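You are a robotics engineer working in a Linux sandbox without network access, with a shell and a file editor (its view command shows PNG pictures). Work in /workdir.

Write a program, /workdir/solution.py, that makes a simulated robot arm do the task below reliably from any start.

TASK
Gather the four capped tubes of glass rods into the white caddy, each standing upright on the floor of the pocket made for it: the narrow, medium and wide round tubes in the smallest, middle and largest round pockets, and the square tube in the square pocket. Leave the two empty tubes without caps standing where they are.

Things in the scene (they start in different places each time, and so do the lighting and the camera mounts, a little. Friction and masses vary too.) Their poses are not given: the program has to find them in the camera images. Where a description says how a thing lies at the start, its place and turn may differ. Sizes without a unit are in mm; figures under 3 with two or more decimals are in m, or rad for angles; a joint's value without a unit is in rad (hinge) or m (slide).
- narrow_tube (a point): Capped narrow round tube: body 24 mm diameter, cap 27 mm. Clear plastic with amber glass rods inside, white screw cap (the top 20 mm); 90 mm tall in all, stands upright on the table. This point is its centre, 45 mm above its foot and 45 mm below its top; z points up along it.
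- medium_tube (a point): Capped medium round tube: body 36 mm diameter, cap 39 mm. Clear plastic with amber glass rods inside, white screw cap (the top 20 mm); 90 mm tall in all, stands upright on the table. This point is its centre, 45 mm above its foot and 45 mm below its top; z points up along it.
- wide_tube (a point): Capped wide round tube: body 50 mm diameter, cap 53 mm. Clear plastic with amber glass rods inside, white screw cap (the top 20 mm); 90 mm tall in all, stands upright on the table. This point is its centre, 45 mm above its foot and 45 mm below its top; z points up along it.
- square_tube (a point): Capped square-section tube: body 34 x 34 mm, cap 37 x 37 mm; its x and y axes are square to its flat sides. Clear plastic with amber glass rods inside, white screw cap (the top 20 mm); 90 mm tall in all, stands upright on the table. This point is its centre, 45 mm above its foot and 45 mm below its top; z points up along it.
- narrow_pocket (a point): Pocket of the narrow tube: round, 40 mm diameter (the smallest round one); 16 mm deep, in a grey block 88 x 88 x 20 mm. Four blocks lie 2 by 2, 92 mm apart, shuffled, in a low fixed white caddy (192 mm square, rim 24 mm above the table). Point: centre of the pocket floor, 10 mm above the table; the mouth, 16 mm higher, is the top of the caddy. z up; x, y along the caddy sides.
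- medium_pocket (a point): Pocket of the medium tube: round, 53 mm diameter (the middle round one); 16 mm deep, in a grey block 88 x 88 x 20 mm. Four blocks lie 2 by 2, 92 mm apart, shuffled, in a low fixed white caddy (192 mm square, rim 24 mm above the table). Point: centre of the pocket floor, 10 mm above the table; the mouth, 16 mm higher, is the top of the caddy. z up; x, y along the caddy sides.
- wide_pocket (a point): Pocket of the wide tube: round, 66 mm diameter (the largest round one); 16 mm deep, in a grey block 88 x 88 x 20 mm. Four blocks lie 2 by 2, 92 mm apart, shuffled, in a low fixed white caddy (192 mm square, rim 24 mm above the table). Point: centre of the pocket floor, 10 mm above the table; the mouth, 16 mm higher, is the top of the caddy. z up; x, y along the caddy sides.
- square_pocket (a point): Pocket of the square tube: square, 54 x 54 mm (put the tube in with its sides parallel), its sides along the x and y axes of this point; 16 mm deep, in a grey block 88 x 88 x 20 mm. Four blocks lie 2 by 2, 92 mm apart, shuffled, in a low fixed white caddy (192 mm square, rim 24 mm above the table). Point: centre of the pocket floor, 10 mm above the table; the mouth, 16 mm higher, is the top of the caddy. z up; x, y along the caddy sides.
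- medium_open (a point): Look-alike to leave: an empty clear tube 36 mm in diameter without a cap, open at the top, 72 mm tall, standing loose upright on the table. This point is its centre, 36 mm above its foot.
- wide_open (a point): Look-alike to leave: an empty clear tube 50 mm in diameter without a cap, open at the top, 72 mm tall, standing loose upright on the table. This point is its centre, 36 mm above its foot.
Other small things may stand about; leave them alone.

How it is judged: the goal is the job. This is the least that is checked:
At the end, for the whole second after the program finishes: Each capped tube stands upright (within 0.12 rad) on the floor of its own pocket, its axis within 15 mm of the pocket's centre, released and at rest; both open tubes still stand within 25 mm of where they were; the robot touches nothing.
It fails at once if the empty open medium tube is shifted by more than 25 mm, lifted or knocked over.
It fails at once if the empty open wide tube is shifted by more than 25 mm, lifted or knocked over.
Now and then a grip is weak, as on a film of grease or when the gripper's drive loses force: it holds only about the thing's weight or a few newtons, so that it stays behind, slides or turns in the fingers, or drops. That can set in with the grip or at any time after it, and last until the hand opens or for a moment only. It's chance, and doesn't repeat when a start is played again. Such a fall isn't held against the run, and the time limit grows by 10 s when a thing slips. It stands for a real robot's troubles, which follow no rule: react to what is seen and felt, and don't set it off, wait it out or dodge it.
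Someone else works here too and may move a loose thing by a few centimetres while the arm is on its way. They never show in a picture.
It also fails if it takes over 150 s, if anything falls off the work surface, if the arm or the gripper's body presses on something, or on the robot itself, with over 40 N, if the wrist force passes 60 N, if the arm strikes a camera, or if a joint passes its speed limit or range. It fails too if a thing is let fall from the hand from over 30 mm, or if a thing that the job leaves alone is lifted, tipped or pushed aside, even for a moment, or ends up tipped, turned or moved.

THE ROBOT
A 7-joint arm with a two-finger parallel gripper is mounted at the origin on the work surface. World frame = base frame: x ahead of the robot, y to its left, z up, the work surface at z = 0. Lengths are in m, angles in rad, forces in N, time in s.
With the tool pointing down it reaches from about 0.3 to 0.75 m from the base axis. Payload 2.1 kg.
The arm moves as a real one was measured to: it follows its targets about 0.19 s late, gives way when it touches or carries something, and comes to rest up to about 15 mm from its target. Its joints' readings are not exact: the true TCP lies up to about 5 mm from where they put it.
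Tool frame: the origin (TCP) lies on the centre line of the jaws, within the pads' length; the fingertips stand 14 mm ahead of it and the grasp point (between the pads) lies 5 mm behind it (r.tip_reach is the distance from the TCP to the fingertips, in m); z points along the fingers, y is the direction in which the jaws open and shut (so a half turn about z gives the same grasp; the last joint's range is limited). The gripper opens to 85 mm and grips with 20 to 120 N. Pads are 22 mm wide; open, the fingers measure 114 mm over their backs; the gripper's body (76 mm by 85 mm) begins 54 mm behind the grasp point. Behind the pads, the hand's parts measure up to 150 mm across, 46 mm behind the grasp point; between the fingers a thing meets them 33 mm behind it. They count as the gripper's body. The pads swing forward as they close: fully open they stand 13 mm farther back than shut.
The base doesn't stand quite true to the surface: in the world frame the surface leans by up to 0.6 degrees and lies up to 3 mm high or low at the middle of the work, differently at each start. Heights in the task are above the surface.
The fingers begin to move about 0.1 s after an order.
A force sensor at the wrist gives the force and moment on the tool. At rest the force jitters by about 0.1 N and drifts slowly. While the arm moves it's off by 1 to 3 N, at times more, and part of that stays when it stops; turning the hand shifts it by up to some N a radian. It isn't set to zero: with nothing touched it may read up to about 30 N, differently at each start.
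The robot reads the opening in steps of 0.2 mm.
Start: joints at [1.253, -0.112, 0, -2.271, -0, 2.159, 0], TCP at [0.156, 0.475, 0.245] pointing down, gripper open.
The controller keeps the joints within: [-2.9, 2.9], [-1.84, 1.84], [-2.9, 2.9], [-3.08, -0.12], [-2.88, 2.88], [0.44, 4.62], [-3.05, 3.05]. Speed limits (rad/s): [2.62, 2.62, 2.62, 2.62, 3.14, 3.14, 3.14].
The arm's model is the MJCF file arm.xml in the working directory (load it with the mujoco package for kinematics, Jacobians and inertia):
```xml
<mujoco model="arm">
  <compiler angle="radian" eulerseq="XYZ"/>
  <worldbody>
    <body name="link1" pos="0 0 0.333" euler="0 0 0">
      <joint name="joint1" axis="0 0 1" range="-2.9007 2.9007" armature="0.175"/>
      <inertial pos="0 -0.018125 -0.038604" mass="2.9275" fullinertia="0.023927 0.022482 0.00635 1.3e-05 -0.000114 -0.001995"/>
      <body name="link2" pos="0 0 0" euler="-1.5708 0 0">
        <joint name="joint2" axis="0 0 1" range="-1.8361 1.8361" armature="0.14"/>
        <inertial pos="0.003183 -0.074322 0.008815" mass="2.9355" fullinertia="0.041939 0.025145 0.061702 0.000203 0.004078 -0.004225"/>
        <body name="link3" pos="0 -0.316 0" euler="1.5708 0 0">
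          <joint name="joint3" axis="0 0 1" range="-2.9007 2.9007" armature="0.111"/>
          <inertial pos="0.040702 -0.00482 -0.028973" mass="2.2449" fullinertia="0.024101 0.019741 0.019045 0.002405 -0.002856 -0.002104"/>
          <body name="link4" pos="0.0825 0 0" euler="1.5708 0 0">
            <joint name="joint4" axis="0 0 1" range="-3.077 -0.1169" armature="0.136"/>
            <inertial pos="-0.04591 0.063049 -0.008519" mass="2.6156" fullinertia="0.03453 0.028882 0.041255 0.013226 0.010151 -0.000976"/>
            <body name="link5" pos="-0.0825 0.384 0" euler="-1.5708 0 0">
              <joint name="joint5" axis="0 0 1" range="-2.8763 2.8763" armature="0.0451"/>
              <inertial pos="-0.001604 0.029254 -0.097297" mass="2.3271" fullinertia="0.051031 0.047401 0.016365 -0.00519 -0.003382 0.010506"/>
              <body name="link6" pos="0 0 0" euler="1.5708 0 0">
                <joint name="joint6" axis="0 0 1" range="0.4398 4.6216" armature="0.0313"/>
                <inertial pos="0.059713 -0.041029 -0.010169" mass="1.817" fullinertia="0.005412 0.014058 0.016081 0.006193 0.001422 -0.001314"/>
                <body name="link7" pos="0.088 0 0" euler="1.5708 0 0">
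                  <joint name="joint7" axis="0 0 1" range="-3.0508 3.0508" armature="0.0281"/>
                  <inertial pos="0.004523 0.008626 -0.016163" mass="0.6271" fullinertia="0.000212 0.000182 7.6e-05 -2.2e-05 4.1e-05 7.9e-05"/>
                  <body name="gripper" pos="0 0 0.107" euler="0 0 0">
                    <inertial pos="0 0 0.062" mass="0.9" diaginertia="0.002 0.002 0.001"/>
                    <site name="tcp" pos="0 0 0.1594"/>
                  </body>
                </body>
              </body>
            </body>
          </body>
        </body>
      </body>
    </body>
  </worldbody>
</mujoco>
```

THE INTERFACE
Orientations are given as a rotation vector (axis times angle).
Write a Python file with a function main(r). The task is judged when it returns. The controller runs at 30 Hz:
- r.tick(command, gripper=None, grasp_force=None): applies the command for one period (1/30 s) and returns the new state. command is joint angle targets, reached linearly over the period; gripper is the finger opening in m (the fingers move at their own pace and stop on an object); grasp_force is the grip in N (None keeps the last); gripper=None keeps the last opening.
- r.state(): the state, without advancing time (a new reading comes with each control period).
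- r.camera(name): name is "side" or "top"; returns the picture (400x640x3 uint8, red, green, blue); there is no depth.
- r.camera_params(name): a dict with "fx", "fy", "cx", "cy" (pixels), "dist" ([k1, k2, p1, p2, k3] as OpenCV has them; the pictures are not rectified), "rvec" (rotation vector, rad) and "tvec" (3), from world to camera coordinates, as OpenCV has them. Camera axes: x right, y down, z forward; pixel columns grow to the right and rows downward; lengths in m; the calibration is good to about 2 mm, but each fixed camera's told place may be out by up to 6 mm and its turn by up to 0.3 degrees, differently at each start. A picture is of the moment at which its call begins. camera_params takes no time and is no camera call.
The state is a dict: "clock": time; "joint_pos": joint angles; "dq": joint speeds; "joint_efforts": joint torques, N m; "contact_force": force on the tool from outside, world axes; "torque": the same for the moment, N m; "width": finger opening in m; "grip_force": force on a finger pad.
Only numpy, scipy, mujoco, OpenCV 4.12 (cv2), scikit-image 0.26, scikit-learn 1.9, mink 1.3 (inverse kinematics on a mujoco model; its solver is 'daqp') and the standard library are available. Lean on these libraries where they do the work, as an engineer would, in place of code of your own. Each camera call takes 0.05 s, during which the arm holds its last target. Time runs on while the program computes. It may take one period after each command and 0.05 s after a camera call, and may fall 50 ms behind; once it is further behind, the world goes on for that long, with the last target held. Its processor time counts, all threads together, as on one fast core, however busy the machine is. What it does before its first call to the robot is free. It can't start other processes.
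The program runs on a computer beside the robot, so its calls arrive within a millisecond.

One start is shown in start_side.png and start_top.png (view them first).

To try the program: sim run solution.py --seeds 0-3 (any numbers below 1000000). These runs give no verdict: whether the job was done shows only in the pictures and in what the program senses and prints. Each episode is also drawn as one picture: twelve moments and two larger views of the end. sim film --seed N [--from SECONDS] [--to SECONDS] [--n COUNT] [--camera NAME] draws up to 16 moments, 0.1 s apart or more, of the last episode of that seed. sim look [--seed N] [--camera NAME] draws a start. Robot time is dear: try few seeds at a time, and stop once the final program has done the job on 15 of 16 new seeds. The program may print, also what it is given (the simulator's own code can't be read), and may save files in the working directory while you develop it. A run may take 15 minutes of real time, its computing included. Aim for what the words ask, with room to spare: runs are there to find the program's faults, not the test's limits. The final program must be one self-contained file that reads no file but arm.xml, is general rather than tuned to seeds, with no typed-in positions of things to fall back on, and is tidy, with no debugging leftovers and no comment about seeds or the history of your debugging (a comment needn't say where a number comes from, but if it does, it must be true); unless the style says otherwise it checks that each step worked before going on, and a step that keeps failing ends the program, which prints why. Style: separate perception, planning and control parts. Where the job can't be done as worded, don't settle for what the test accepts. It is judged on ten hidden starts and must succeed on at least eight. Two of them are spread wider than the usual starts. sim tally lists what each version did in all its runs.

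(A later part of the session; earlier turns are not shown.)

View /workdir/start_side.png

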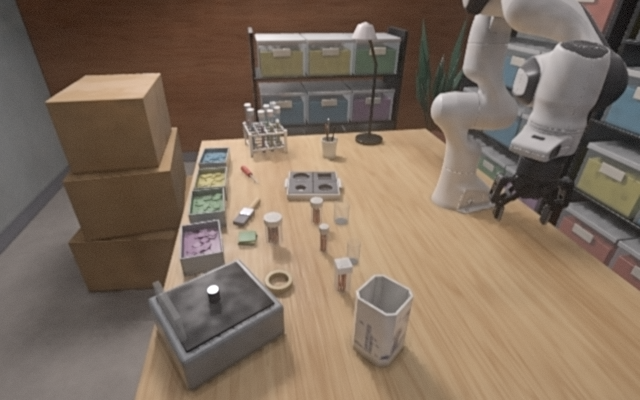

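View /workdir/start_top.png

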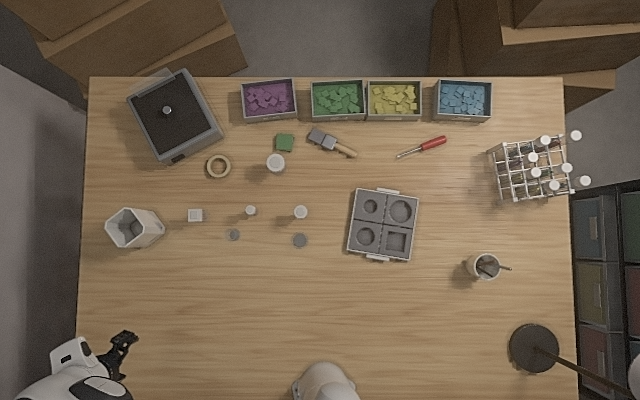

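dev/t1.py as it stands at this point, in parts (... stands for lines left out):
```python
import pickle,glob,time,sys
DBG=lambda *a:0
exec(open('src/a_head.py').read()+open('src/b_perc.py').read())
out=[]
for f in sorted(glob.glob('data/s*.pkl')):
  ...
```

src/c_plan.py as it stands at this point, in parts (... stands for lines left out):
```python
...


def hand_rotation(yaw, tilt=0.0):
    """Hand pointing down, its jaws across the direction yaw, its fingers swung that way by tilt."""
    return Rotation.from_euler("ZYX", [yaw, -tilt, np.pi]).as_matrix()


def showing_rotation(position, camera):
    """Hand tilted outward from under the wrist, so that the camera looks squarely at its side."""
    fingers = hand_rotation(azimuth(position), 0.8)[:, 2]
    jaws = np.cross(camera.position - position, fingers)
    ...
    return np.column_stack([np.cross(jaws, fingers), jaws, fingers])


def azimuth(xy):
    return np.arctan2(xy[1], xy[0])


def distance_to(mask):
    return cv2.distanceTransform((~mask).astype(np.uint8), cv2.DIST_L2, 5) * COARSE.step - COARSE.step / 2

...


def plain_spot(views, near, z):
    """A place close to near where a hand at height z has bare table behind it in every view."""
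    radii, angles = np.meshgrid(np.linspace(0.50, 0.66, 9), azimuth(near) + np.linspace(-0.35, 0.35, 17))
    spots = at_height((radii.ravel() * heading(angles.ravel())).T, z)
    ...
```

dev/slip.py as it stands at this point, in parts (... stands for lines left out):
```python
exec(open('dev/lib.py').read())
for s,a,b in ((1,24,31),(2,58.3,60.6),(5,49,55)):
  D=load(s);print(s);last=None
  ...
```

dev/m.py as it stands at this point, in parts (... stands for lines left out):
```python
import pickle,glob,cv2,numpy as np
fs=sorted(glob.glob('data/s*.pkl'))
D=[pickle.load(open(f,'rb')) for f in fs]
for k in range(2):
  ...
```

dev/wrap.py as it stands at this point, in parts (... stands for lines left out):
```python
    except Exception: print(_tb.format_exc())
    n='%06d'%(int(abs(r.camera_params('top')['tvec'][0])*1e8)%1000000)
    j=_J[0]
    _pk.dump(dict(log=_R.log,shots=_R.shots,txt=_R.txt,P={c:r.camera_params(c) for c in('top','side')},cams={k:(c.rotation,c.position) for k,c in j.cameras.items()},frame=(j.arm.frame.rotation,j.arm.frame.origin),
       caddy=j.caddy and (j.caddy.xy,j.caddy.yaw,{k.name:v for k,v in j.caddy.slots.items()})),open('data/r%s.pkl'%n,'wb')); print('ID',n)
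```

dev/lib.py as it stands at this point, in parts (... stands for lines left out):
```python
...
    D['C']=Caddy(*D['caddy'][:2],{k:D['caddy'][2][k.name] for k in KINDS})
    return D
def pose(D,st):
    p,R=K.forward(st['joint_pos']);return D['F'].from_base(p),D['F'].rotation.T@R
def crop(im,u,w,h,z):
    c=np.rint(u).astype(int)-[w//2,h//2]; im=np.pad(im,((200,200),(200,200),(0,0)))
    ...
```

```bash
cd /workdir; python - <<'E'
s=open('src/b_perc.py').read()
a=s.index('def calibrate')
s=s[:a]+'''class Calibration:
    """Fits the cameras, the table and the offsets of the joint readings to all that has been seen."""
    USUAL_JOINT_OFFSETS = np.array([1.0, -4.0, 1.0, -8.5, 8.0, 1.0, -1.5]) * 1e-3    # fitted to trial runs
    SPREAD = np.array(2 * ([0.003] * 3 + [0.0025] * 3) + [0.005, 0.005, 0.002] + [0.003] * 7)

    def __init__(self, cameras, forward):
        self.told, self.forward = cameras, forward
        self.fingertips = []    # (camera name, joint readings, pixel of the TCP)
        self.caps = []          # (top pixel, side pixel) of a cap of a tube on the table
        self.moves = []         # (cap as (top pixel, height), readings at grip, readings at release, cap after)
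        self.estimate = np.zeros(len(self.SPREAD))
        self.cameras, self.frame, self.joint_offsets = self._model(self.estimate)

    def _model(self, x):
        x = x * self.SPREAD
        frame = TableFrame(x[12:14], x[14])
        cameras = {name: self.told[name].adjusted(x[i:i + 3], x[i + 3:i + 6]).in_frame(frame)
                   for name, i in (("top", 0), ("side", 6))}
        return cameras, frame, self.USUAL_JOINT_OFFSETS + x[15:]

    def _residuals(self, x):
        cameras, frame, offsets = self._model(x)
        top, side = cameras["top"], cameras["side"]

        def hand(readings):
            return frame.pose_from_base(*self.forward(readings + offsets))

        errors = [(cameras[name].project(hand(q)[0]) - pixel) / 0.4 for name, q, pixel in self.fingertips]
        errors += [(side.project(top.unproject(a, TUBE_HEIGHT)) - b) / 0.4 for a, b in self.caps]
        for before, gripped, released, after in self.moves:
            position, rotation = hand(gripped)
            foot = (top.unproject(*before) - TUBE_HEIGHT * UP - position) @ rotation
            foot[1] = 0    # the jaws centre the tube
            position, rotation = hand(released)
            miss = position + rotation @ foot - (top.unproject(*after) - TUBE_HEIGHT * UP)
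            errors.append(miss / [0.0012, 0.0012, 0.002])
        return np.concatenate([x, *errors])

    def fit(self):
        result = least_squares(self._residuals, self.estimate, loss="soft_l1", f_scale=2, ftol=1e-3, max_nfev=12)
        self.estimate = result.x
        self.cameras, self.frame, self.joint_offsets = self._model(self.estimate)
        DBG('calib', (result.x * self.SPREAD * 1e3).round(1), round(result.cost))


def tube_mask(camera, tube, margin):
    """Picture mask of a tube, widened by margin pixels."""
    across = null_space(tube.axis[None]).T
    ring = outline(2 * tube.kind.radius, False, 16)[0] @ across
    pixels = camera.project(np.vstack([tube.top + ring, tube.foot + ring]))
    mask = cv2.fillConvexPoly(np.zeros(PICTURE, np.uint8), cv2.convexHull(np.int32(np.rint(pixels))), 1)
    return cv2.dilate(mask, disk(margin))


def has_moved(before, now, tube):
    """Whether a tube's colours have left their place between two views; shadows do not change them."""
    rows, columns = np.nonzero(tube_mask(now.camera, tube, 2))
    pixels = np.column_stack([columns, rows])

    def colours(view):
        return np.dstack([np.clip(view.grey, 0, 1), 2 * np.clip(view.amber, 0, 0.5)])

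    reference = sample(colours(before), pixels)
    shifts = (pixel_grid(13).reshape(-1, 2) - 6) / 2
    change = ((sample(colours(now), pixels + shifts[:, None]) - reference) ** 2).mean((1, 2))
    unshifted = change[len(change) // 2] / reference.var(0).mean()
    DBG('   still?', tube.kind.name, shifts[change.argmin()], round(unshifted, 2))
    return np.linalg.norm(shifts[change.argmin()]) > 1.2 or unshifted > 0.3


def without_tubes(view, tubes):
    """The view as it would be with no capped tube in it."""
    mask = np.max([tube_mask(view.camera, tube, 3) for tube in tubes], axis=0)
    return View(view.camera, cv2.inpaint(np.uint8(view.rgb), mask, 3, cv2.INPAINT_TELEA))


def find_fallen_tube(views, backgrounds, kind, caddy, known):
    """Fit a lying or leaning tube to the amber and the white that are new in the top and side views."""
    evidence = []
    for view, background in zip(views, backgrounds):
        rods = np.clip((view.amber - np.maximum(background.amber, 0)) / 0.3, 0, 1)
        cap = np.clip((view.white - background.white) / 0.5, 0, 1) * np.clip((view.grey - 0.45) / 0.3, 0, 1)
        both = np.dstack([rods, cap])
        for tube in known:
            both[tube_mask(view.camera, tube, 1) > 0] = 0
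        evidence.append(cv2.GaussianBlur(both, (0, 0), 1.0))
    amber = sample(evidence[0][..., 0].copy(), views[0].camera.project(at_height(COARSE.xy, 0.025)))
    guess = COARSE.xy.reshape(-1, 2)[(cv2.GaussianBlur(amber, (0, 0), 3) * COARSE.reachable).argmax()]

    def rings(depths, radius):
        return np.array([(d, *p) for d in depths for p in outline(2 * radius, False, 6)[0]])

    rod_points = rings(np.linspace(0.028, 0.084, 7), 0.17 * kind.body)
    cap_points = rings((0.004, 0.016), 0.36 * kind.cap)
    points = np.vstack([rod_points, cap_points])

    def place(x):
        """Top and axis for centre xy, bearing, slope and the height of the lowest point."""
        bearing, slope = heading(x[2]), x[3]
        axis = np.stack([*(bearing * np.cos(slope)), np.sin(slope)], axis=-1)
        z = x[4] + TUBE_HEIGHT / 2 * np.abs(np.sin(slope)) + kind.body / 2 * np.cos(slope)
        return np.stack([x[0], x[1], z], axis=-1) + TUBE_HEIGHT / 2 * axis, axis

    def cost(x):
        top, axis = place(x)
        level = at_height(heading(x[2] + np.pi / 2).T, 0)
        cloud = top[:, None] + points @ np.stack([-axis, level, np.cross(axis, level)], axis=1)
        match = 0
        for view, image, weight in zip(views, evidence, (0.6, 0.4)):
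            seen = view.at(image, cloud)
            on_rods, on_cap = seen[:, :len(rod_points)].mean(1), seen[:, len(rod_points):].mean(1)
            match = match + weight * (on_rods[:, 0] + 0.6 * on_cap[:, 1] - 0.3 * on_cap[:, 0])
        in_the_open = caddy.distance(x[:2].T) > TUBE_HEIGHT / 2
        return in_the_open * (0.6 * np.abs(x[3]) + 10 * x[4]) - match

    bounds = [(guess[0] - 0.035, guess[0] + 0.035), (guess[1] - 0.035, guess[1] + 0.035),
              (-4.0, 4.0), (-0.5, 1.45), (0.0, CADDY_TOP + 0.004)]
    fit = differential_evolution(cost, bounds, strategy="randtobest1bin", popsize=24, maxiter=60, tol=0.002,
                                 rng=0, polish=False, vectorized=True, updating="deferred")
    top, axis = place(fit.x)
    DBG('fallen', kind.name, fit.x.round(3), round(-fit.fun, 2))
    return Tube(kind, top, fit.x[2], -fit.fun, axis, standing=False) if -fit.fun > 0.5 else None


'''
s=s.replace('''        return (point - self.origin) @ self.rotation
''','''        return (point - self.origin) @ self.rotation

    def pose_from_base(self, position, rotation):
        return self.from_base(position), self.rotation.T @ rotation

    def pose_to_base(self, position, rotation):
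        return self.origin + self.rotation @ position, self.rotation @ rotation
''').replace('''    def to_base(self, point):
        return self.origin + self.rotation @ point

''','')
s=s.replace('''    side_pixel: np.ndarray = None
''','''    standing: bool = True
    side_pixel: np.ndarray = None

    @property
    def foot(self):
        return self.top - TUBE_HEIGHT * self.axis
''')
s=s.replace('''    def distance(self, xy):
        """Distance outside''','''    def seen_anew(self, old, new):
        """The same caddy in the same picture, after the camera's calibration has changed."""
        centre, ahead = (new.unproject(old.project(at_height(xy, CADDY_TOP)), CADDY_TOP)[:2]
                         for xy in (self.xy, self.xy + 0.1 * heading(self.yaw)))
        return Caddy(centre, azimuth(ahead - centre), self.slots)

    def distance(self, xy):
        """Distance outside''')
s=s.replace("COLOUR_BLUR = ","PICTURE = (400, 640)\nCOLOUR_BLUR = ")
a=s.index('def find_clutter');b=s.index('def find_fingertips')
s=s[:a]+'''def find_clutter(top, caddy, tubes):
    """Map on COARSE of how high the things other than the caddy and the capped tubes may be.

    The open tubes show only as colourless patches, so every such patch counts as at least that tall.
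    """
    floor = at_height(COARSE.xy, 0)
    pixels = top.camera.project(floor)
    grey, amber = sample(top.grey, pixels), sample(top.amber, pixels)
    sheen = cv2.GaussianBlur(ndimage.grey_opening(np.clip(grey, 0, 0.3), 21), (0, 0), 5)
    known = caddy.distance(top.camera.slide(floor, CADDY_TOP / 2)) < 0.02
    for tube in tubes:
        known |= sample(tube_mask(top.camera, tube, 1), pixels) > 0
    colourless = remove_small_objects((grey - sheen > 0.3) & (np.abs(amber) < 0.3) & ~known, max_size=20)
    coloured = remove_small_objects((np.abs(amber) > 0.17) & ~known, max_size=12)
    bulky = remove_small_objects(ndimage.binary_fill_holes(colourless), max_size=330)
    return np.select([bulky, ndimage.binary_dilation(colourless), ndimage.binary_fill_holes(coloured)],
                     [BULKY_HEIGHT, OPEN_HEIGHT, FLAT_HEIGHT], 0.0)


'''+s[b:]
open('src/b_perc.py','w').write(s)
h=open('src/a_head.py').read().replace("import least_squares, minimize","import differential_evolution, least_squares, minimize").replace("from scipy.optimize","from scipy.linalg import null_space\nfrom scipy.optimize").replace("import remove_small","import disk, remove_small")
h=h.replace("OPEN_DIAMETERS, OPEN_HEIGHT = (0.036, 0.050), 0.072\n","OPEN_HEIGHT = 0.072\nFLAT_HEIGHT, BULKY_HEIGHT = 0.035, 0.17    # allowed for small and for large unknown things\n").replace("MAX_OPENING, PAD_WIDTH, PAD_THICKNESS = 0.085, 0.022, 0.008","MAX_OPENING, PAD_WIDTH = 0.085, 0.022")
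h=h.replace('def turn(points','def azimuth(xy):\n    return np.arctan2(xy[1], xy[0])\n\n\ndef turn(points').replace('''def heading(''','''class Setback(Exception):
    """A step did not work; the hand is empty and clear, and the step can be tried afresh."""


def heading(''')
open('src/a_head.py','w').write(h)

s=open('src/d_ctrl.py').read()
a=s.index('class Arm:')
s=s[:a].replace(s[s.index('PP = '):s.index('\n',s.index('PP = '))+1],'')
s=s.replace('''def ease(u):
    return u ** 3 * (10 - 15 * u + 6 * u * u)
''','''def progress(cruise, ramp):
    """Share of a move done after each period: cruise seconds at full speed, eased in and out over ramp."""
    speed = np.convolve(np.ones(max(1, round(cruise * RATE))), np.hanning(round(ramp * RATE) + 2)[1:-1])
    return np.cumsum(speed) / speed.sum()
''').replace('''        return q if np.linalg.norm(reached - position) < 0.002 and np.abs(turned - rotation).max() < 0.02 else None
''','''        exact = np.linalg.norm(reached - position) < 0.002 and np.abs(turned - rotation).max() < 0.02
        return q if exact and q[5] > 0.9 else None    # a wrist folded further brings the hand near the forearm
''')
s+='''class Arm:
    """Moves the hand in the table frame, making up for the joints' lag and friction."""
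    FRICTION = np.array([0.7, 1.05, 0.6, 0.8, 0.85, 0.78, 0.35])    # N m
    JOINT_SPEED = np.array([1.1, 1.1, 1.1, 1.1, 1.5, 1.5, 1.7])
    GRIP = 40.0

    def __init__(self, robot, kinematics, calibration):
        self.robot, self.kinematics, self.calibration = robot, kinematics, calibration
        self.state = robot.state()
        self.targets = deque([self.readings] * 2, maxlen=2)
        self.forces = deque([self.state["contact_force"]], maxlen=3)
        self.direction, self.trim = np.zeros((2, 7))
        self.opening = MAX_OPENING

    @property
    def readings(self):
        return self.state["joint_pos"].copy()

    @property
    def target(self):
        return self.targets[-1]

    @property
    def force(self):
        return np.mean(self.forces, axis=0)

    def pose(self, readings=None):
        """Position and rotation of the TCP, by default as measured."""
        q = (self.readings if readings is None else readings) + self.calibration.joint_offsets
        return self.calibration.frame.pose_from_base(*self.kinematics.forward(q))

    def solve(self, position, rotation):
        q = self.kinematics.solve(*self.calibration.frame.pose_to_base(position, rotation))
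        return None if q is None else q - self.calibration.joint_offsets

    def tick(self, target, correct=True):
        """One period: feed forward the torque that the move needs, and trim away the error that is left."""
        speed = (target - self.targets[1]) * RATE
        acceleration = np.clip((speed - (self.targets[1] - self.targets[0]) * RATE) * RATE, -8, 8)
        error = correct * (self.targets[0] - self.readings)
        self.targets.append(target)
        stiffness, damping, inertia = self.kinematics.impedance(target)
        calm = 1 / (1 + (np.abs(speed).max() / 0.3) ** 2)
        stuck = (np.abs(self.state["dq"]) < 0.004) & (np.abs(error) > 0.0007)
        self.direction = np.clip(self.direction + speed / RATE / 0.0004 + 0.15 * stuck * np.sign(error), -1, 1)
        self.trim = np.clip(self.trim + 0.02 * calm * stiffness @ error, -1.5 * self.FRICTION, 1.5 * self.FRICTION)
        torque = 0.75 * damping @ speed + 0.6 * inertia @ acceleration + 0.85 * self.FRICTION * self.direction
        command = target + np.linalg.solve(stiffness, torque + self.trim) + calm * np.clip(error, -0.01, 0.01)
        self.state = self.robot.tick(command, gripper=self.opening, grasp_force=self.GRIP)
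        self.forces.append(self.state["contact_force"])

    def wait(self, seconds, correct=True):
        for _ in range(round(seconds * RATE)):
            self.tick(self.target, correct)

    def settle(self, tolerance=0.0015, timeout=1.2):
        goal, rotation = self.pose(self.target)
        for _ in range(round(timeout * RATE)):
            position, turned = self.pose()
            if (np.linalg.norm((position - goal) * [1, 1, 0.5]) < tolerance
                    and np.abs(turned - rotation).max() < 10 * tolerance
                    and np.abs(self.state["dq"]).max() < 20 * tolerance):
                break
            self.tick(self.target)

    def halt(self):
        """Stay where the arm is now instead of catching up with its target."""
        self.targets.extend([self.readings] * 2)
        self.direction[:] = 0
        self.wait(0.1, correct=False)

    def swing_to(self, position, rotation, pace=1.0):
        """Move through free space, along a straight line in joint space."""
        start, goal = self.target, self.solve(position, rotation)
        if goal is None:
            raise Failure(f"the place {np.round(position, 3)} is out of reach")
        for share in progress(max(0.3, (np.abs(goal - start) / self.JOINT_SPEED).max() / pace), 0.7):
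            self.tick(start + share * (goal - start))

    def follow(self, points, speed, rotation=None, stop=None):
        """Move the TCP through points. Returns False if stop() ended the move."""
        start, first = self.pose(self.target)
        points = np.vstack([start, points])
        along = np.append(0, np.cumsum(np.linalg.norm(np.diff(points, axis=0), axis=1)))
        ends = Rotation.from_matrix([first, first if rotation is None else rotation])
        turning = Slerp([0, 1], ends)
        for share in np.minimum(progress(max(along[-1] / speed, (ends[0].inv() * ends[1]).magnitude()), 0.45), 1):
            position = np.array([np.interp(share * along[-1], along, c) for c in points.T])
            self._step_to(position, turning(share).as_matrix())
            if stop is not None and stop():
                self.halt()
                return False
        return True

    def shift(self, offset, speed=0.15, stop=None):
        return self.follow(self.pose(self.target)[0] + offset, speed, stop=stop)

    def _step_to(self, position, rotation):
        pose = self.calibration.frame.pose_to_base(position, rotation)
        now = self.target + self.calibration.joint_offsets
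        step = self.kinematics.inverse(*pose, now, 2) - now
        self.tick(self.target + np.clip(step, -self.JOINT_SPEED / RATE, self.JOINT_SPEED / RATE))

    def guard(self, limit):
        """A stop condition: the wrist force has changed by more than limit."""
        rest = self.force
        return lambda: np.linalg.norm(self.force - rest) > limit

    def lower_until_contact(self, lowest, stop, speed=0.04):
        """Lower the hand until something bears it, stop() is true or the TCP is at the lowest height."""
        position, rotation = self.pose(self.target)
        rest, heights = self.force[2], deque([self.pose()[0][2]] * 4, maxlen=4)
        while heights[-1] > lowest and position[2] > lowest - 0.02 and not stop():
            position = position - UP * speed / RATE
            self._step_to(position, rotation)
            heights.append(self.pose()[0][2])
            stalled = heights[0] - heights[-1] < 0.6 * speed * 3 / RATE
            if self.force[2] - rest > (3.5 if stalled else 12.0):
                break
        self.halt()

    def set_jaws(self, opening):
        """Open or shut the jaws and wait until they have stopped."""
        self.opening = opening
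        widths = deque(maxlen=4)
        for i in range(2 * RATE):
            self.tick(self.target, correct=False)
            widths.append(self.state["width"])
            if i > 7 and np.ptp(widths) < 0.0003:
                break


class Grip:
    """Watches the jaws from the moment they have shut on a tube."""

    def __init__(self, arm):
        self.arm, self.width, self.slipped = arm, arm.state["width"], False

    def lost(self):
        self.weak()
        return self.arm.state["width"] < self.width - 0.006

    def weak(self):
        weak = self.arm.state["grip_force"] < 0.5 * self.arm.GRIP
        self.slipped |= weak
        return weak


'''
open('src/d_ctrl.py','w').write(s)
E
cat > src/c_plan.py <<'E'
# ------------------------------------------------------------------ planning

GRIP_DEPTH = 0.020      # from the top of the cap down to the TCP
HANG = TUBE_HEIGHT - GRIP_DEPTH
HOVER = 0.075           # from the grip up to where the side camera sees the cap under the fingers
LOW_CARRY, CADDY_CARRY, HIGH_CARRY = 0.048, 0.060, 0.122    # heights of the foot of a carried tube
SWING_HEIGHT = 0.22     # of the TCP while it turns a fallen tube


def hand_rotation(yaw, tilt=0.0):
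    """Hand pointing down, its jaws across the direction yaw, its fingers swung that way by tilt."""
    return Rotation.from_euler("ZYX", [yaw, -tilt, np.pi]).as_matrix()


def showing_rotation(position, camera):
    """Hand tilted outward from under the wrist, so that the camera looks squarely at its side."""
    fingers = hand_rotation(azimuth(position), 0.8)[:, 2]
    jaws = np.cross(fingers, camera.position - position)
    jaws /= np.linalg.norm(jaws)
    return np.column_stack([np.cross(jaws, fingers), jaws, fingers])


def hand_points(opening):
    """Points on the fingers, their linkage, the gripper's body and the wrist, in the tool frame."""
    tip, jaw = tip_reach(opening), opening / 2
    slabs = ((tip, 0.012, (jaw, jaw + 0.009)), (tip - 0.018, 0.012, (jaw, jaw + 0.015)),
             (tip - 0.037, 0.016, (jaw, jaw + 0.018)), (-0.051, 0.020, (0.025, 0.05, min(jaw + 0.05, 0.075))),
             (-0.059, 0.038, (0.0, 0.02, 0.043)), (-0.100, 0.038, (0.0, 0.02, 0.043)))
    points = [(x, side * y, z) for z, half, ys in slabs for x in (-half, 0, half) for y in ys for side in (-1, 1)]
    wrist = [at_height(outline(2 * radius, False, 24)[0], z)
             for z, radius in ((-0.13, 0.045), (-0.16, 0.09), (-0.20, 0.09), (-0.27, 0.14))]
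    return np.vstack([points, *wrist])


class Scene:
    """What stands on the table at one moment."""

    def __init__(self, caddy, tubes, clutter):
        self.caddy, self.tubes, self.clutter = caddy, tubes, clutter
        self._clearances = {}

    def clearance(self, kind, z):
        """Map of the distance to the nearest thing, other than the tube of this kind, that is higher than z."""
        level = int(max(z, 0) / 0.005)
        if (kind, level) not in self._clearances:
            z = level * 0.005
            blocked = (self.clutter > z) | ((self.caddy.distance(COARSE.xy) < 0) & (CADDY_TOP > z))
            free = (cv2.distanceTransform(np.uint8(~blocked), cv2.DIST_L2, 5).clip(0, 200) - 0.5) * COARSE.step
            for tube in self.tubes.values():
                if tube.kind != kind and tube.top[2] + (not tube.standing) * tube.kind.radius > z:
                    for centre in np.linspace(tube.top, tube.foot, 1 if tube.standing else 5):
                        free = np.minimum(free, COARSE.distance(centre) - tube.kind.radius)
            self._clearances[kind, level] = free
        return self._clearances[kind, level]

    def hand_room(self, kind, position, rotation, opening):
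        """The least sideways distance from the hand to the other things."""
        points = position + hand_points(opening) @ rotation.T
        if points[:, 2].min() < 0.002:
            return -1.0
        levels = np.array([0, CADDY_TOP, FLAT_HEIGHT, OPEN_HEIGHT, TUBE_HEIGHT + POCKET_FLOOR, BULKY_HEIGHT])
        band = np.searchsorted(levels, points[:, 2] - 0.003)
        return min((self.clearance(kind, levels[max(b - 1, 0)] + 0.005)[COARSE.cell(points[band == b, :2])].min()
                    for b in np.unique(band) if b < len(levels)), default=1.0)

    def is_placed(self, kind):
        tube = self.tubes.get(kind)
        if tube is None or not tube.standing:
            return False
        offset = turn(tube.xy - self.caddy.pocket(kind), -self.caddy.yaw)
        return np.linalg.norm(offset, np.inf if kind.square else 2) < (kind.pocket - kind.body) / 2 + 0.003


@dataclass
class Grasp:
    tube: Tube
    position: np.ndarray
    rotation: np.ndarray
    opening: float
    room: float


def openings(kind):
    """(gap beside the cap, opening of the jaws), the roomiest first."""
    return [(gap, min(kind.cap + 2 * gap, MAX_OPENING)) for gap in (0.014, 0.010, 0.007)]


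def plan_grasp(scene, tube):
    """The turn and opening of the hand that keep it farthest from an upright tube's neighbours."""
    middle = azimuth(tube.xy + scene.caddy.xy)
    yaws = tube.yaw + np.array([0, np.pi / 2]) if tube.kind.square else np.radians(np.arange(0, 180, 10))
    position = tube.top - GRIP_DEPTH * UP
    options = []
    for yaw, (gap, opening) in itertools.product(middle + wrap(yaws - middle, np.pi), openings(tube.kind)):
        rotation = hand_rotation(yaw)
        room = scene.hand_room(tube.kind, position, rotation, opening)
        merit = min(room, gap) + 0.3 * min(room, 0.02) + 0.002 * abs(np.sin(yaw))
        options.append((merit, Grasp(tube, position, rotation, opening, room)))
    return max(options, key=lambda option: option[0])[1]


def plan_route(scene, kind, start, goal):
    """Points for the foot of a carried tube, from above start to above goal.

    It goes low and between the other things where there is room, so that it has not far to fall
    and nothing to fall on, and over them elsewhere.
    """
    over_caddy = scene.caddy.distance(COARSE.xy) < kind.radius + 0.02
    tall_room = scene.clearance(kind, LOW_CARRY) - kind.radius
    room = scene.clearance(kind, CADDY_TOP + 0.005) - kind.radius
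    cost = (1 + 60 * np.exp(-np.maximum(tall_room, -0.01) / 0.010) + 8 * np.exp(-np.maximum(room, -0.01) / 0.010)
            + 1.5 * over_caddy + 1000 * ((scene.clearance(kind, HIGH_CARRY) < 0.07) | ~COARSE.reachable))
    cells, _ = route_through_array(cost, COARSE.cell(start), COARSE.cell(goal))
    points = np.vstack([start, COARSE.xy[tuple(np.transpose(cells))][1:-1], goal])
    padded = np.pad(points, ((12, 12), (0, 0)), mode="reflect", reflect_type="odd")
    points = ndimage.gaussian_filter1d(padded, 3, axis=0)[12:-12]
    cells = COARSE.cell(points)
    needed = np.select([tall_room[cells] < 0.008, over_caddy[cells]], [HIGH_CARRY, CADDY_CARRY], LOW_CARRY)
    apart = np.maximum(np.abs(np.subtract.outer(*[np.arange(len(points))] * 2)) - 3, 0) * COARSE.step
    heights = ndimage.gaussian_filter1d((needed - 1.2 * apart).max(1), 1.5, mode="nearest")
    return np.column_stack([points, heights])


def choose_grasp(scene, kinds, setbacks):
    """The next tube: one with room for the fingers and a low route, far pockets first."""
    centre = np.mean([scene.tubes[kind].xy for kind in kinds], axis=0)

    def merit(grasp):
        kind = grasp.tube.kind
        pocket = scene.caddy.pocket(kind)
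        highest = plan_route(scene, kind, grasp.tube.xy, pocket)[:, 2].max()
        occupied = scene.clearance(kind, CADDY_TOP + 0.005)[COARSE.cell(pocket)] < kind.radius + 0.005
        return (100 * min(grasp.room, 0.01) - 8 * highest + np.linalg.norm(pocket - centre)
                - 5 * occupied - 0.1 * setbacks[kind])

    return max((plan_grasp(scene, scene.tubes[kind]) for kind in kinds), key=merit)


def free_spots(scene, kind, near, margin):
    """Places on the bare table with margin round a tube, the nearest first."""
    distance = np.linalg.norm(COARSE.xy, axis=-1)
    free = (scene.clearance(kind, 0) > kind.radius + margin) & (distance > 0.36) & (distance < 0.74)
    spots = COARSE.xy[free & (COARSE.xy[..., 0] > 0.3)]
    return spots[np.argsort(np.linalg.norm(spots - near, axis=1))]


def plan_set_down(scene, kind, near, rotation):
    """The nearest place where a held tube can be stood on the table and let go."""
    for spot in free_spots(scene, kind, near, 0.010)[:6000:3]:
        if scene.hand_room(kind, at_height(spot, HANG), rotation, kind.cap + 0.02) > 0.006:
            return spot
    raise Failure(f"there is no free place to put the {kind.name} tube down")


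def plan_righting(scene, tube, solve):
    """A grasp on a fallen tube, and the hand's pose (position, rotation) at which to let it go.

    The hand leans one way to take the tube by its cap and the other way to stand it up. Where
    there is no room to lean, the tube is first laid down in the open.
    """
    kind, bearing, slope = tube.kind, azimuth(tube.axis), np.arcsin(tube.axis[2])
    cap = tube.top - CAP_HEIGHT / 2 * tube.axis
    ground = CADDY_TOP if scene.caddy.distance(cap[:2]) < -0.005 else 0.0

    def reachable(position, rotation):
        """Joint angles at the pose, if the arm can come straight down to it from the swing height."""
        low, high = solve(position, rotation), solve(at_height(position[:2], SWING_HEIGHT), rotation)
        return low if low is not None and high is not None and np.abs(low - high).max() < 0.8 else None

    def grasps(lean):
        rotation = hand_rotation(bearing + np.pi, lean)
        below = tip_reach(kind.cap) * np.cos(lean) + PAD_WIDTH / 2 * np.sin(lean)
        position = at_height(cap[:2], max(cap[2], ground + below + 0.005))
        options = [Grasp(tube, position, rotation, opening, min(gap, scene.hand_room(kind, position, rotation, opening)))
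                   for gap, opening in openings(kind)]
        best = max(options, key=lambda grasp: grasp.room)
        for half_turn in (np.eye(3), np.diag([-1.0, -1.0, 1.0])):
            if best.room > (0.004 if lean else 0.0) and reachable(position, rotation @ half_turn) is not None:
                yield replace(best, rotation=rotation @ half_turn)

    def release(grasp, new_slope):
        spots = free_spots(scene, kind, tube.xy, 0.035 if new_slope else 0.09)
        spots = spots[np.abs(np.linalg.norm(spots, axis=1) - 0.54) < 0.08]
        spots = spots[np.sort(np.unique(spots // 0.03, axis=0, return_index=True)[1])]
        taken = solve(grasp.position, grasp.rotation)
        foot_height = 0.0 if new_slope else kind.cap / 2
        for spot, angle in itertools.product(spots[:30], (np.pi / 2, -np.pi / 2, 2.4, -2.4, 0.8, -0.8)):
            swing = (hand_rotation(azimuth(spot) + angle, new_slope) @ hand_rotation(bearing, slope).T)
            foot = at_height(spot, foot_height) - swing @ tube.axis * (0.0 if new_slope else TUBE_HEIGHT / 2)
            position, rotation = foot + swing @ (grasp.position - tube.foot), swing @ grasp.rotation
            if scene.hand_room(kind, position, rotation, grasp.opening) > 0.012:
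                q = reachable(position, rotation)
                if q is not None and np.abs(q - taken).max() < 3.3:
                    return position, rotation
        return None

    leans = [lean for lean in np.radians([0, 15, 30, 45]) if np.pi / 2 - slope - lean < np.radians(52)]
    for lean, new_slope in [(lean, np.pi / 2) for lean in leans or [np.radians(55)]] + [(0.0, 0.0)]:
        for grasp in grasps(lean):
            pose = release(grasp, new_slope)
            if pose is not None:
                return grasp, pose
    return None


def plain_spot(views, near, z):
    """A place close to near where a hand at height z has bare table behind it in every view."""
    radii, angles = np.meshgrid(np.linspace(0.50, 0.66, 9), azimuth(near) + np.linspace(-0.35, 0.35, 17))
    spots = at_height((radii.ravel() * heading(np.clip(angles.ravel(), -0.6, 0.6))).T, z)
    cost = np.linalg.norm(spots[:, :2] - near, axis=1)
    for view in views:
        busy = np.clip(np.abs(view.grey) + np.abs(view.amber), 0.25, 1)
        cost = cost + 4 * view.at(cv2.blur(busy, (21, 21)), spots)
    return spots[cost.argmin()]


E
sed -i 's/import dataclass, field/import dataclass, field, replace/' src/a_head.py
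cat > src/e_job.py <<'E'
# ----------------------------------------------------------------------- job

class Job:
    LOOK_POSE = (at_height(0.32 * heading(1.0), 0.30), hand_rotation(1.0))    # clear of both cameras' views
    MAX_SETBACKS = 4        # for any one tube
    LAST_START = 137.0      # seconds; a tube taken later could not be put down in time

    def __init__(self, robot):
        kinematics = Kinematics()
        told = {name: Camera(robot.camera_params(name)) for name in ("top", "side")}
        self.robot, self.calibration = robot, Calibration(told, kinematics.forward)
        self.arm = Arm(robot, kinematics, self.calibration)
        self.caddy = self.backgrounds = self.side_view = self.last_move = None
        self.setbacks = Counter()
        self.suspected = {}     # kind -> place of a tube that the side camera took for moved

    def view(self, name, frames):
        pictures = [self.robot.camera(name) for _ in range(frames)]
        return View(self.calibration.cameras[name], np.mean(pictures, axis=0))

    def recalibrate(self):
        old = self.calibration.cameras["top"]
        self.calibration.fit()
        self.caddy = self.caddy.seen_anew(old, self.calibration.cameras["top"])

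    def survey(self):
        """Find the caddy, and calibrate by showing the shut fingers to both cameras."""
        for _ in range(3):
            top, side = self.view("top", 3), self.view("side", 3)
            self.caddy = find_caddy(top)
            tubes = self.caddy and list(find_standing_tubes(top, side, self.caddy, search=7).values())
            if tubes:
                break
        else:
            raise Failure("the caddy or the capped tubes cannot be seen")
        self.calibration.caps = [(top.camera.project(tube.top), tube.side_pixel) for tube in tubes]
        self.arm.opening = 0.001
        self.arm.shift(0.05 * UP)
        among_tubes = np.mean([tube.xy for tube in tubes], axis=0)
        for tried, near in enumerate((among_tubes, self.caddy.xy, (among_tubes + self.caddy.xy) / 2), 1):
            spot = plain_spot((top, side), near, 0.19)
            self.arm.swing_to(spot, showing_rotation(spot, top.camera))
            self.arm.settle(0.003)
            for name in ("top", "side"):
                pixel, score = find_fingertips(self.view(name, 1), *self.arm.pose())
                DBG('tip', name, round(score, 2))
                if score > 0.82:
                    self.calibration.fingertips.append((name, self.arm.readings, pixel))
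            sightings = Counter(name for name, _, _ in self.calibration.fingertips)
            if sightings["top"] >= 2 and sightings["side"] >= 1:
                break
        if not sightings["top"]:
            raise Failure("the top camera does not see the fingers")
        self.recalibrate()

    def look(self):
        """Take the arm out of the way and find everything afresh."""
        self.arm.swing_to(*self.LOOK_POSE)
        top, side = views = self.view("top", 2), self.view("side", 2)
        tubes = find_standing_tubes(top, side, self.caddy, search=2.5)
        if self.last_move is not None and self.last_move[0] in tubes:
            kind, *move, released_at = self.last_move
            if np.linalg.norm(tubes[kind].xy - released_at) < 0.012:
                self.calibration.moves.append((*move, (top.camera.project(tubes[kind].top), tubes[kind].top[2])))
                self.recalibrate()
                for tube in tubes.values():
                    tube.top = self.calibration.cameras["top"].unproject(top.camera.project(tube.top), tube.top[2])
                top.camera, side.camera = self.calibration.cameras["top"], self.calibration.cameras["side"]
        self.last_move, self.side_view = None, side
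        if self.backgrounds is None and tubes:
            self.backgrounds = [without_tubes(view, tubes.values()) for view in views]
        for kind in KINDS:
            if kind not in tubes and self.backgrounds is not None:
                fallen = find_fallen_tube(views, self.backgrounds, kind, self.caddy, tubes.values())
                if fallen is not None:
                    tubes[kind] = fallen
        DBG('look', {k.name: ((t.xy - self.caddy.pocket(k)) * 1e3).round(1).tolist() for k, t in tubes.items()})
        return Scene(self.caddy, tubes, find_clutter(top, self.caddy, tubes.values()))

    def check_nothing_moved(self, scene, target):
        """With the hand above a tube, make sure that it and its neighbours are where they were seen."""
        view = self.view("side", 1)
        position, rotation = self.arm.pose()
        hand = view.camera.project(position + hand_points(self.arm.opening) @ rotation.T)
        hidden = cv2.fillConvexPoly(np.zeros(PICTURE, np.uint8), cv2.convexHull(np.int32(hand)), 1)
        for tube in scene.tubes.values():
            mask = tube_mask(view.camera, tube, 2) > 0
            cleared = np.linalg.norm(self.suspected.get(tube.kind, np.inf) - tube.xy) < 0.004
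            in_sight = hidden[mask].mean() < (0.25 if tube is target else 0.02)
            if np.linalg.norm(tube.xy - target.xy) < 0.13 and in_sight and not cleared:
                if has_moved(self.side_view, view, tube):
                    self.suspected[tube.kind] = tube.xy
                    raise Setback(f"the {tube.kind.name} tube has moved")

    def take(self, scene, grasp, height):
        """Come down on a tube from a height of the TCP and shut the jaws on it."""
        arm, kind = self.arm, grasp.tube.kind
        if grasp.room < 0:
            raise Setback("there is no room for the fingers")
        above = at_height(grasp.position[:2], height)
        arm.opening = grasp.opening
        arm.swing_to(above, grasp.rotation)
        arm.settle(0.004)
        self.check_nothing_moved(scene, grasp.tube)
        if not arm.follow(grasp.position, 0.08, stop=arm.guard(7)):
            arm.follow(above, 0.15)
            raise Setback("the hand met something on its way down")
        arm.settle()
        DBG('at grip', kind.name, round(grasp.room, 3), ((arm.pose()[0] - grasp.position) * 1e3).round(1)); SNAP('pre')
        arm.set_jaws(0)
        DBG('gripped', arm.state["width"], round(arm.state['grip_force']))
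        if not kind.body - 0.004 < arm.state["width"] < kind.cap + 0.004:
            width = arm.state["width"]
            arm.set_jaws(grasp.opening)
            arm.follow(above, 0.15)
            raise Setback(f"the jaws shut to {width * 1000:.0f} mm")
        return Grip(arm)

    def let_go(self, opening):
        self.arm.set_jaws(opening)
        height = self.arm.pose()[0][2]
        self.arm.shift(max(0.16 - height, 0.05) * UP)

    def check_held(self, grip):
        if grip.lost():
            DBG('LOST'); SNAP('lost')
            self.arm.shift(0.06 * UP)
            raise Setback("it slipped out of the fingers")

    def carry(self, scene, kind, goal, rotation, stop, extra_height=0.0):
        """Lift a held tube to its route and follow that. Returns False if stop() ended the move."""
        route = plan_route(scene, kind, self.arm.pose(self.arm.target)[0][:2], goal) + (HANG + extra_height) * UP
        route[0, 2] = max(route[0, 2], self.arm.pose()[0][2])
        return self.arm.follow(route[0], 0.09, stop=stop) and self.arm.follow(route, 0.125, rotation, stop)

    def set_down(self, scene, kind, grip, why):
        """Stand a held tube on the nearest free place, to take it afresh."""
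        position, rotation = self.arm.pose()
        spot = plan_set_down(scene, kind, position[:2], rotation)
        DBG('set down', why, position.round(3), spot.round(3))
        if np.linalg.norm(spot - position[:2]) > 0.006:
            self.carry(scene, kind, spot, rotation, grip.lost, extra_height=0.015)
            self.check_held(grip)
        self.arm.lower_until_contact(HANG - 0.005, grip.lost, speed=0.06)
        self.check_held(grip)
        DBG('down at', self.arm.pose()[0].round(4)); SNAP('setdown')
        self.let_go(kind.cap + 0.02)
        raise Setback(why)

    def put_in_pocket(self, scene, grasp):
        arm, tube, kind = self.arm, grasp.tube, grasp.tube.kind
        grip = self.take(scene, grasp, grasp.position[2] + HOVER)
        gripped = arm.readings
        pocket, yaw = self.caddy.pocket(kind), azimuth(grasp.rotation[:, 0])
        rotation = hand_rotation(yaw + kind.square * wrap(self.caddy.yaw - yaw, np.pi / 2))
        bumped = arm.guard(9)
        if not self.carry(scene, kind, pocket, rotation, lambda: grip.weak() or bumped()):
            DBG('stopped', round(arm.state['grip_force']), arm.pose()[0].round(3)); SNAP('stop')
            self.check_held(grip)
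            if not grip.slipped:
                self.set_down(scene, kind, grip, "it bumped into something")
            if self.caddy.distance(arm.pose()[0][:2]) > 0:
                self.set_down(scene, kind, grip, "the grip went weak")
            self.carry(scene, kind, pocket, rotation, grip.lost)
            self.check_held(grip)
        arm.settle()
        SNAP('above')
        seated = POCKET_FLOOR + HANG
        arm.lower_until_contact(seated - 0.008, grip.lost)
        self.check_held(grip)
        DBG('contact', ((arm.pose()[0] - at_height(pocket, seated)) * 1e3).round(1)); SNAP('down')
        if arm.pose()[0][2] > seated + 0.009:
            self.set_down(scene, kind, grip, "it stopped above the floor of its pocket")
        if not grip.slipped:
            before = (self.calibration.cameras["top"].project(tube.top), tube.top[2])
            self.last_move = (kind, before, gripped, arm.readings, pocket)
        self.let_go(kind.cap + 0.02)

    def stand_up(self, scene, tube):
        """Stand a fallen tube on the table, or lay it where that can be done."""
        arm = self.arm
        plan = plan_righting(scene, tube, arm.solve)
        if plan is None:
            raise Setback("it has fallen where the hand cannot take it")
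        grasp, (position, rotation) = plan
        DBG('righting', grasp.position.round(3), grasp.rotation[:, 2].round(2), position.round(3), rotation[:, 2].round(2))
        grip = self.take(scene, grasp, SWING_HEIGHT)
        if not arm.follow(at_height(grasp.position[:2], SWING_HEIGHT), 0.12, stop=grip.weak):
            arm.lower_until_contact(grasp.position[2], grip.lost, speed=0.06)
            self.check_held(grip)
            self.let_go(grasp.opening)
            raise Setback("the grip went weak")
        arm.swing_to(at_height(position[:2], SWING_HEIGHT), rotation, pace=0.8)
        self.check_held(grip)
        bumped = arm.guard(7)
        arm.follow(position + 0.025 * UP, 0.12, stop=lambda: grip.lost() or bumped())
        arm.settle(0.003)
        arm.lower_until_contact(position[2] - 0.012, grip.lost)
        self.check_held(grip)
        DBG('righted', ((arm.pose()[0] - position) * 1e3).round(1)); SNAP('right')
        arm.set_jaws(grasp.opening)
        arm.follow(at_height(position[:2], SWING_HEIGHT), 0.15)

    def run(self):
        self.survey()
        while True:
            scene = self.look()
            left = [kind for kind in KINDS if not scene.is_placed(kind)]
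            if not left:
                return
            if self.arm.state["clock"] > self.LAST_START:
                raise Failure("time is up; not placed: " + ", ".join(kind.name for kind in left))
            hopeful = [kind for kind in left if self.setbacks[kind] < self.MAX_SETBACKS]
            if not hopeful:
                raise Failure("gave up on these tubes: " + ", ".join(kind.name for kind in left))
            standing = [kind for kind in hopeful if kind in scene.tubes and scene.tubes[kind].standing]
            fallen = [kind for kind in hopeful if kind in scene.tubes and kind not in standing]
            kind = min(fallen or hopeful, key=self.setbacks.__getitem__)
            try:
                if fallen and not (standing and self.setbacks[kind] > 1):
                    self.stand_up(scene, scene.tubes[kind])
                elif standing:
                    grasp = choose_grasp(scene, standing, self.setbacks)
                    kind = grasp.tube.kind
                    self.put_in_pocket(scene, grasp)
                else:
                    raise Setback("it cannot be seen")
            except Setback as setback:
                self.setbacks[kind] += 1
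                print(f"{self.arm.state['clock']:.1f} s, {kind.name} tube: {setback}")


def main(r):
    try:
        Job(r).run()
        print("All four tubes stand in their pockets.")
    except Failure as failure:
        print("Stopped:", failure)
E
sed -i 's/j.cameras.items()/j.calibration.cameras.items()/; s/j.arm.frame.rotation,j.arm.frame.origin/j.calibration.frame.rotation,j.calibration.frame.origin/; s/dict(log=_R.log,/dict(off=j.calibration.joint_offsets,log=_R.log,/' dev/wrap.py
sed -i "s/K.forward(st\['joint_pos'\]);return/K.forward(st['joint_pos']+D.get('off',0));return/" dev/lib.py
cat > dev/t4.py <<'E'
exec(open('dev/lib.py').read())
DBG=lambda *a:0
o=[]
for f in sorted(glob.glob('data/s*.pkl')):
  d=pickle.load(open(f,'rb'));top=View(Camera(d['top_p']),np.mean(d['top'][:2],0)); side=View(Camera(d['side_p']),np.mean(d['side'][:2],0))
  c=find_caddy(top);T=find_standing_tubes(top,side,c,7);t=time.time();H=find_clutter(top,c,T.values());S=Scene(c,dict(T),H)
  im=np.clip(top.at(top.rgb,at_height(COARSE.xy,0)),0,255);im[H>0]=im[H>0]*.5+(0,100,0);im[H>.05]=im[H>.05]*.5+(0,0,128);im[H>.1]=im[H>.1]*.5+(128,0,0)
  im=cv2.resize(im.astype(np.uint8),None,fx=1.7,fy=1.7);px=lambda p:tuple(map(int,((p[:2]-COARSE.origin)/.004+.5)[::-1]*1.7));left=list(T);txt=[]
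  while left:
    g=choose_grasp(S,left,Counter());k=g.tube.kind;R=plan_route(S,k,g.tube.xy,c.pocket(k));txt.append((k.name,round(g.room,3),round(R[:,2].max(),3)))
    for p in R[::2]:cv2.circle(im,px(p),1,(255,0,0) if p[2]>.07 else(255,255,0),-1)
    cv2.line(im,px(g.position+g.rotation[:,1]*.04),px(g.position-g.rotation[:,1]*.04),(0,0,0))
    left.remove(k);S=Scene(c,{**S.tubes,k:Tube(k,at_height(c.pocket(k),.1),0,1)},H)
  print(f,round(time.time()-t,2),txt);o.append(im[::-1,::-1].copy())
sheet(o,4)
E
python dev/t4.py
cat > dev/t5.py <<'E'
exec(open('dev/lib.py').read())
for s in range(8):
  D=load(s);sh=D['shots'];print(s);
  for i in range(10,len(sh)-4):
    if [x[1] for x in sh[i:i+5]]==['top','top','side','side','side'] and not (s==3 and i>20):
      v=[View(D['cam'][sh[j][1]],np.mean([sh[j][2],sh[j+1][2]],0)) for j in (i,i+2)]
      DBG=lambda *a:0;T=find_standing_tubes(*v,D['C'],2.5);p=pose(D,sh[i+4][3])[0];t=min(T.values(),key=lambda t:np.linalg.norm(t.xy-p[:2]));DBG=print
      has_moved(v[1],View(D['cam']['side'],sh[i+4][2]),t)
      if i==10 and s in(2,3):print('real move:');has_moved(v[1],View(D['cam']['side'],sh[3][2]),T[KINDS[0]])
E
python dev/t5.py
```

View /workdir/pics/z.png

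```text
data/s00.pkl 1.27 [('square', 0.056, 0.06), ('medium', 0.061, 0.06), ('wide', 0.142, 0.06), ('narrow', 0.052, 0.06)]
data/s01.pkl 0.76 [('medium', 0.024, 0.06), ('narrow', 0.031, 0.06), ('square', 0.05, 0.06), ('wide', 0.04, 0.06)]
data/s02.pkl 0.63 [('medium', 0.056, 0.06), ('narrow', 0.02, 0.06), ('wide', 0.063, 0.06), ('square', 0.027, 0.122)]
data/s03.pkl 1.16 [('medium', 0.126, 0.06), ('square', 0.037, 0.06), ('narrow', 0.035, 0.06), ('wide', 0.079, 0.06)]
data/s04.pkl 0.65 [('medium', 0.07, 0.06), ('narrow', 0.129, 0.06), ('wide', 0.026, 0.06), ('square', 0.014, 0.06)]
data/s05.pkl 0.68 [('square', 0.025, 0.06), ('wide', 0.078, 0.06), ('narrow', 0.02, 0.06), ('medium', 0.065, 0.06)]
data/s06.pkl 0.68 [('narrow', 0.102, 0.06), ('square', 0.05, 0.06), ('wide', 0.026, 0.06), ('medium', 0.055, 0.06)]
data/s07.pkl 1.23 [('narrow', 0.02, 0.06), ('wide', 0.051, 0.06), ('square', 0.039, 0.06), ('medium', 0.103, 0.06)]
data/s08.pkl 1.14 [('narrow', 0.026, 0.06), ('medium', 0.043, 0.06), ('wide', 0.031, 0.06), ('square', 0.06, 0.06)]
data/s09.pkl 1.11 [('narrow', 0.02, 0.06), ('square', 0.018, 0.06), ('medium', 0.02, 0.06), ('wide', 0.096, 0.06)]
data/s10.pkl 0.7 [('medium', 0.034, 0.06), ('wide', 0.083, 0.06), ('square', 0.058, 0.06), ('narrow', 0.158, 0.06)]
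data/s11.pkl 0.7 [('narrow', 0.023, 0.06), ('medium', 0.072, 0.06), ('square', 0.033, 0.06), ('wide', 0.027, 0.06)]
data/s12.pkl 0.76 [('narrow', 0.074, 0.06), ('medium', 0.036, 0.06), ('wide', 0.035, 0.06), ('square', 0.1, 0.06)]
data/s13.pkl 0.7 [('wide', 0.021, 0.06), ('narrow', 0.042, 0.06), ('square', 0.044, 0.06), ('medium', 0.035, 0.06)]
data/s14.pkl 0.66 [('wide', 0.048, 0.06), ('medium', 0.057, 0.06), ('narrow', 0.03, 0.06), ('square', 0.062, 0.06)]
data/s15.pkl 0.72 [('wide', 0.056, 0.06), ('medium', 0.06, 0.06), ('square', 0.031, 0.06), ('narrow', 0.021, 0.06)]
0
   still? square [0. 0.] 0.01
   still? medium [0. 0.] 0.01
   still? wide [0. 0.] 0.01
   still? narrow [0. 0.] 0.01
1
   still? medium [0. 0.] 0.01
   still? narrow [0. 0.] 0.02
   still? square [0. 0.] 0.01
   still? wide [0. 0.] 0.01
2
   still? narrow [0. 0.] 0.01
real move:
   still? narrow [3. 2.] 1.68
   still? medium [0. 0.] 0.01
   still? square [0. 0.] 0.01
   still? wide [0. 0.] 0.01
   still? wide [0. 0.] 0.01
3
   still? medium [0. 0.] 0.01
real move:
   still? narrow [-3. -3.] 1.17
   still? medium [0. 0.] 0.01
   still? medium [0.  0.5] 0.01
4
   still? medium [0. 0.] 0.02
   still? narrow [0. 0.] 0.02
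   still? wide [0. 0.] 0.02
   still? square [0. 0.] 0.03
5
   still? square [0. 0.] 0.01
   still? wide [0. 0.] 0.01
   still? narrow [0. 0.] 0.01
   still? medium [0. 0.] 0.01
6
   still? narrow [0. 0.] 0.02
   still? square [0. 0.] 0.02
   still? wide [0. 0.] 0.01
   still? medium [0. 0.] 0.01
7
   still? narrow [0. 0.] 0.01
   still? wide [0. 0.] 0.01
   still? square [0. 0.] 0.05
   still? medium [0. 0.] 0.03
```

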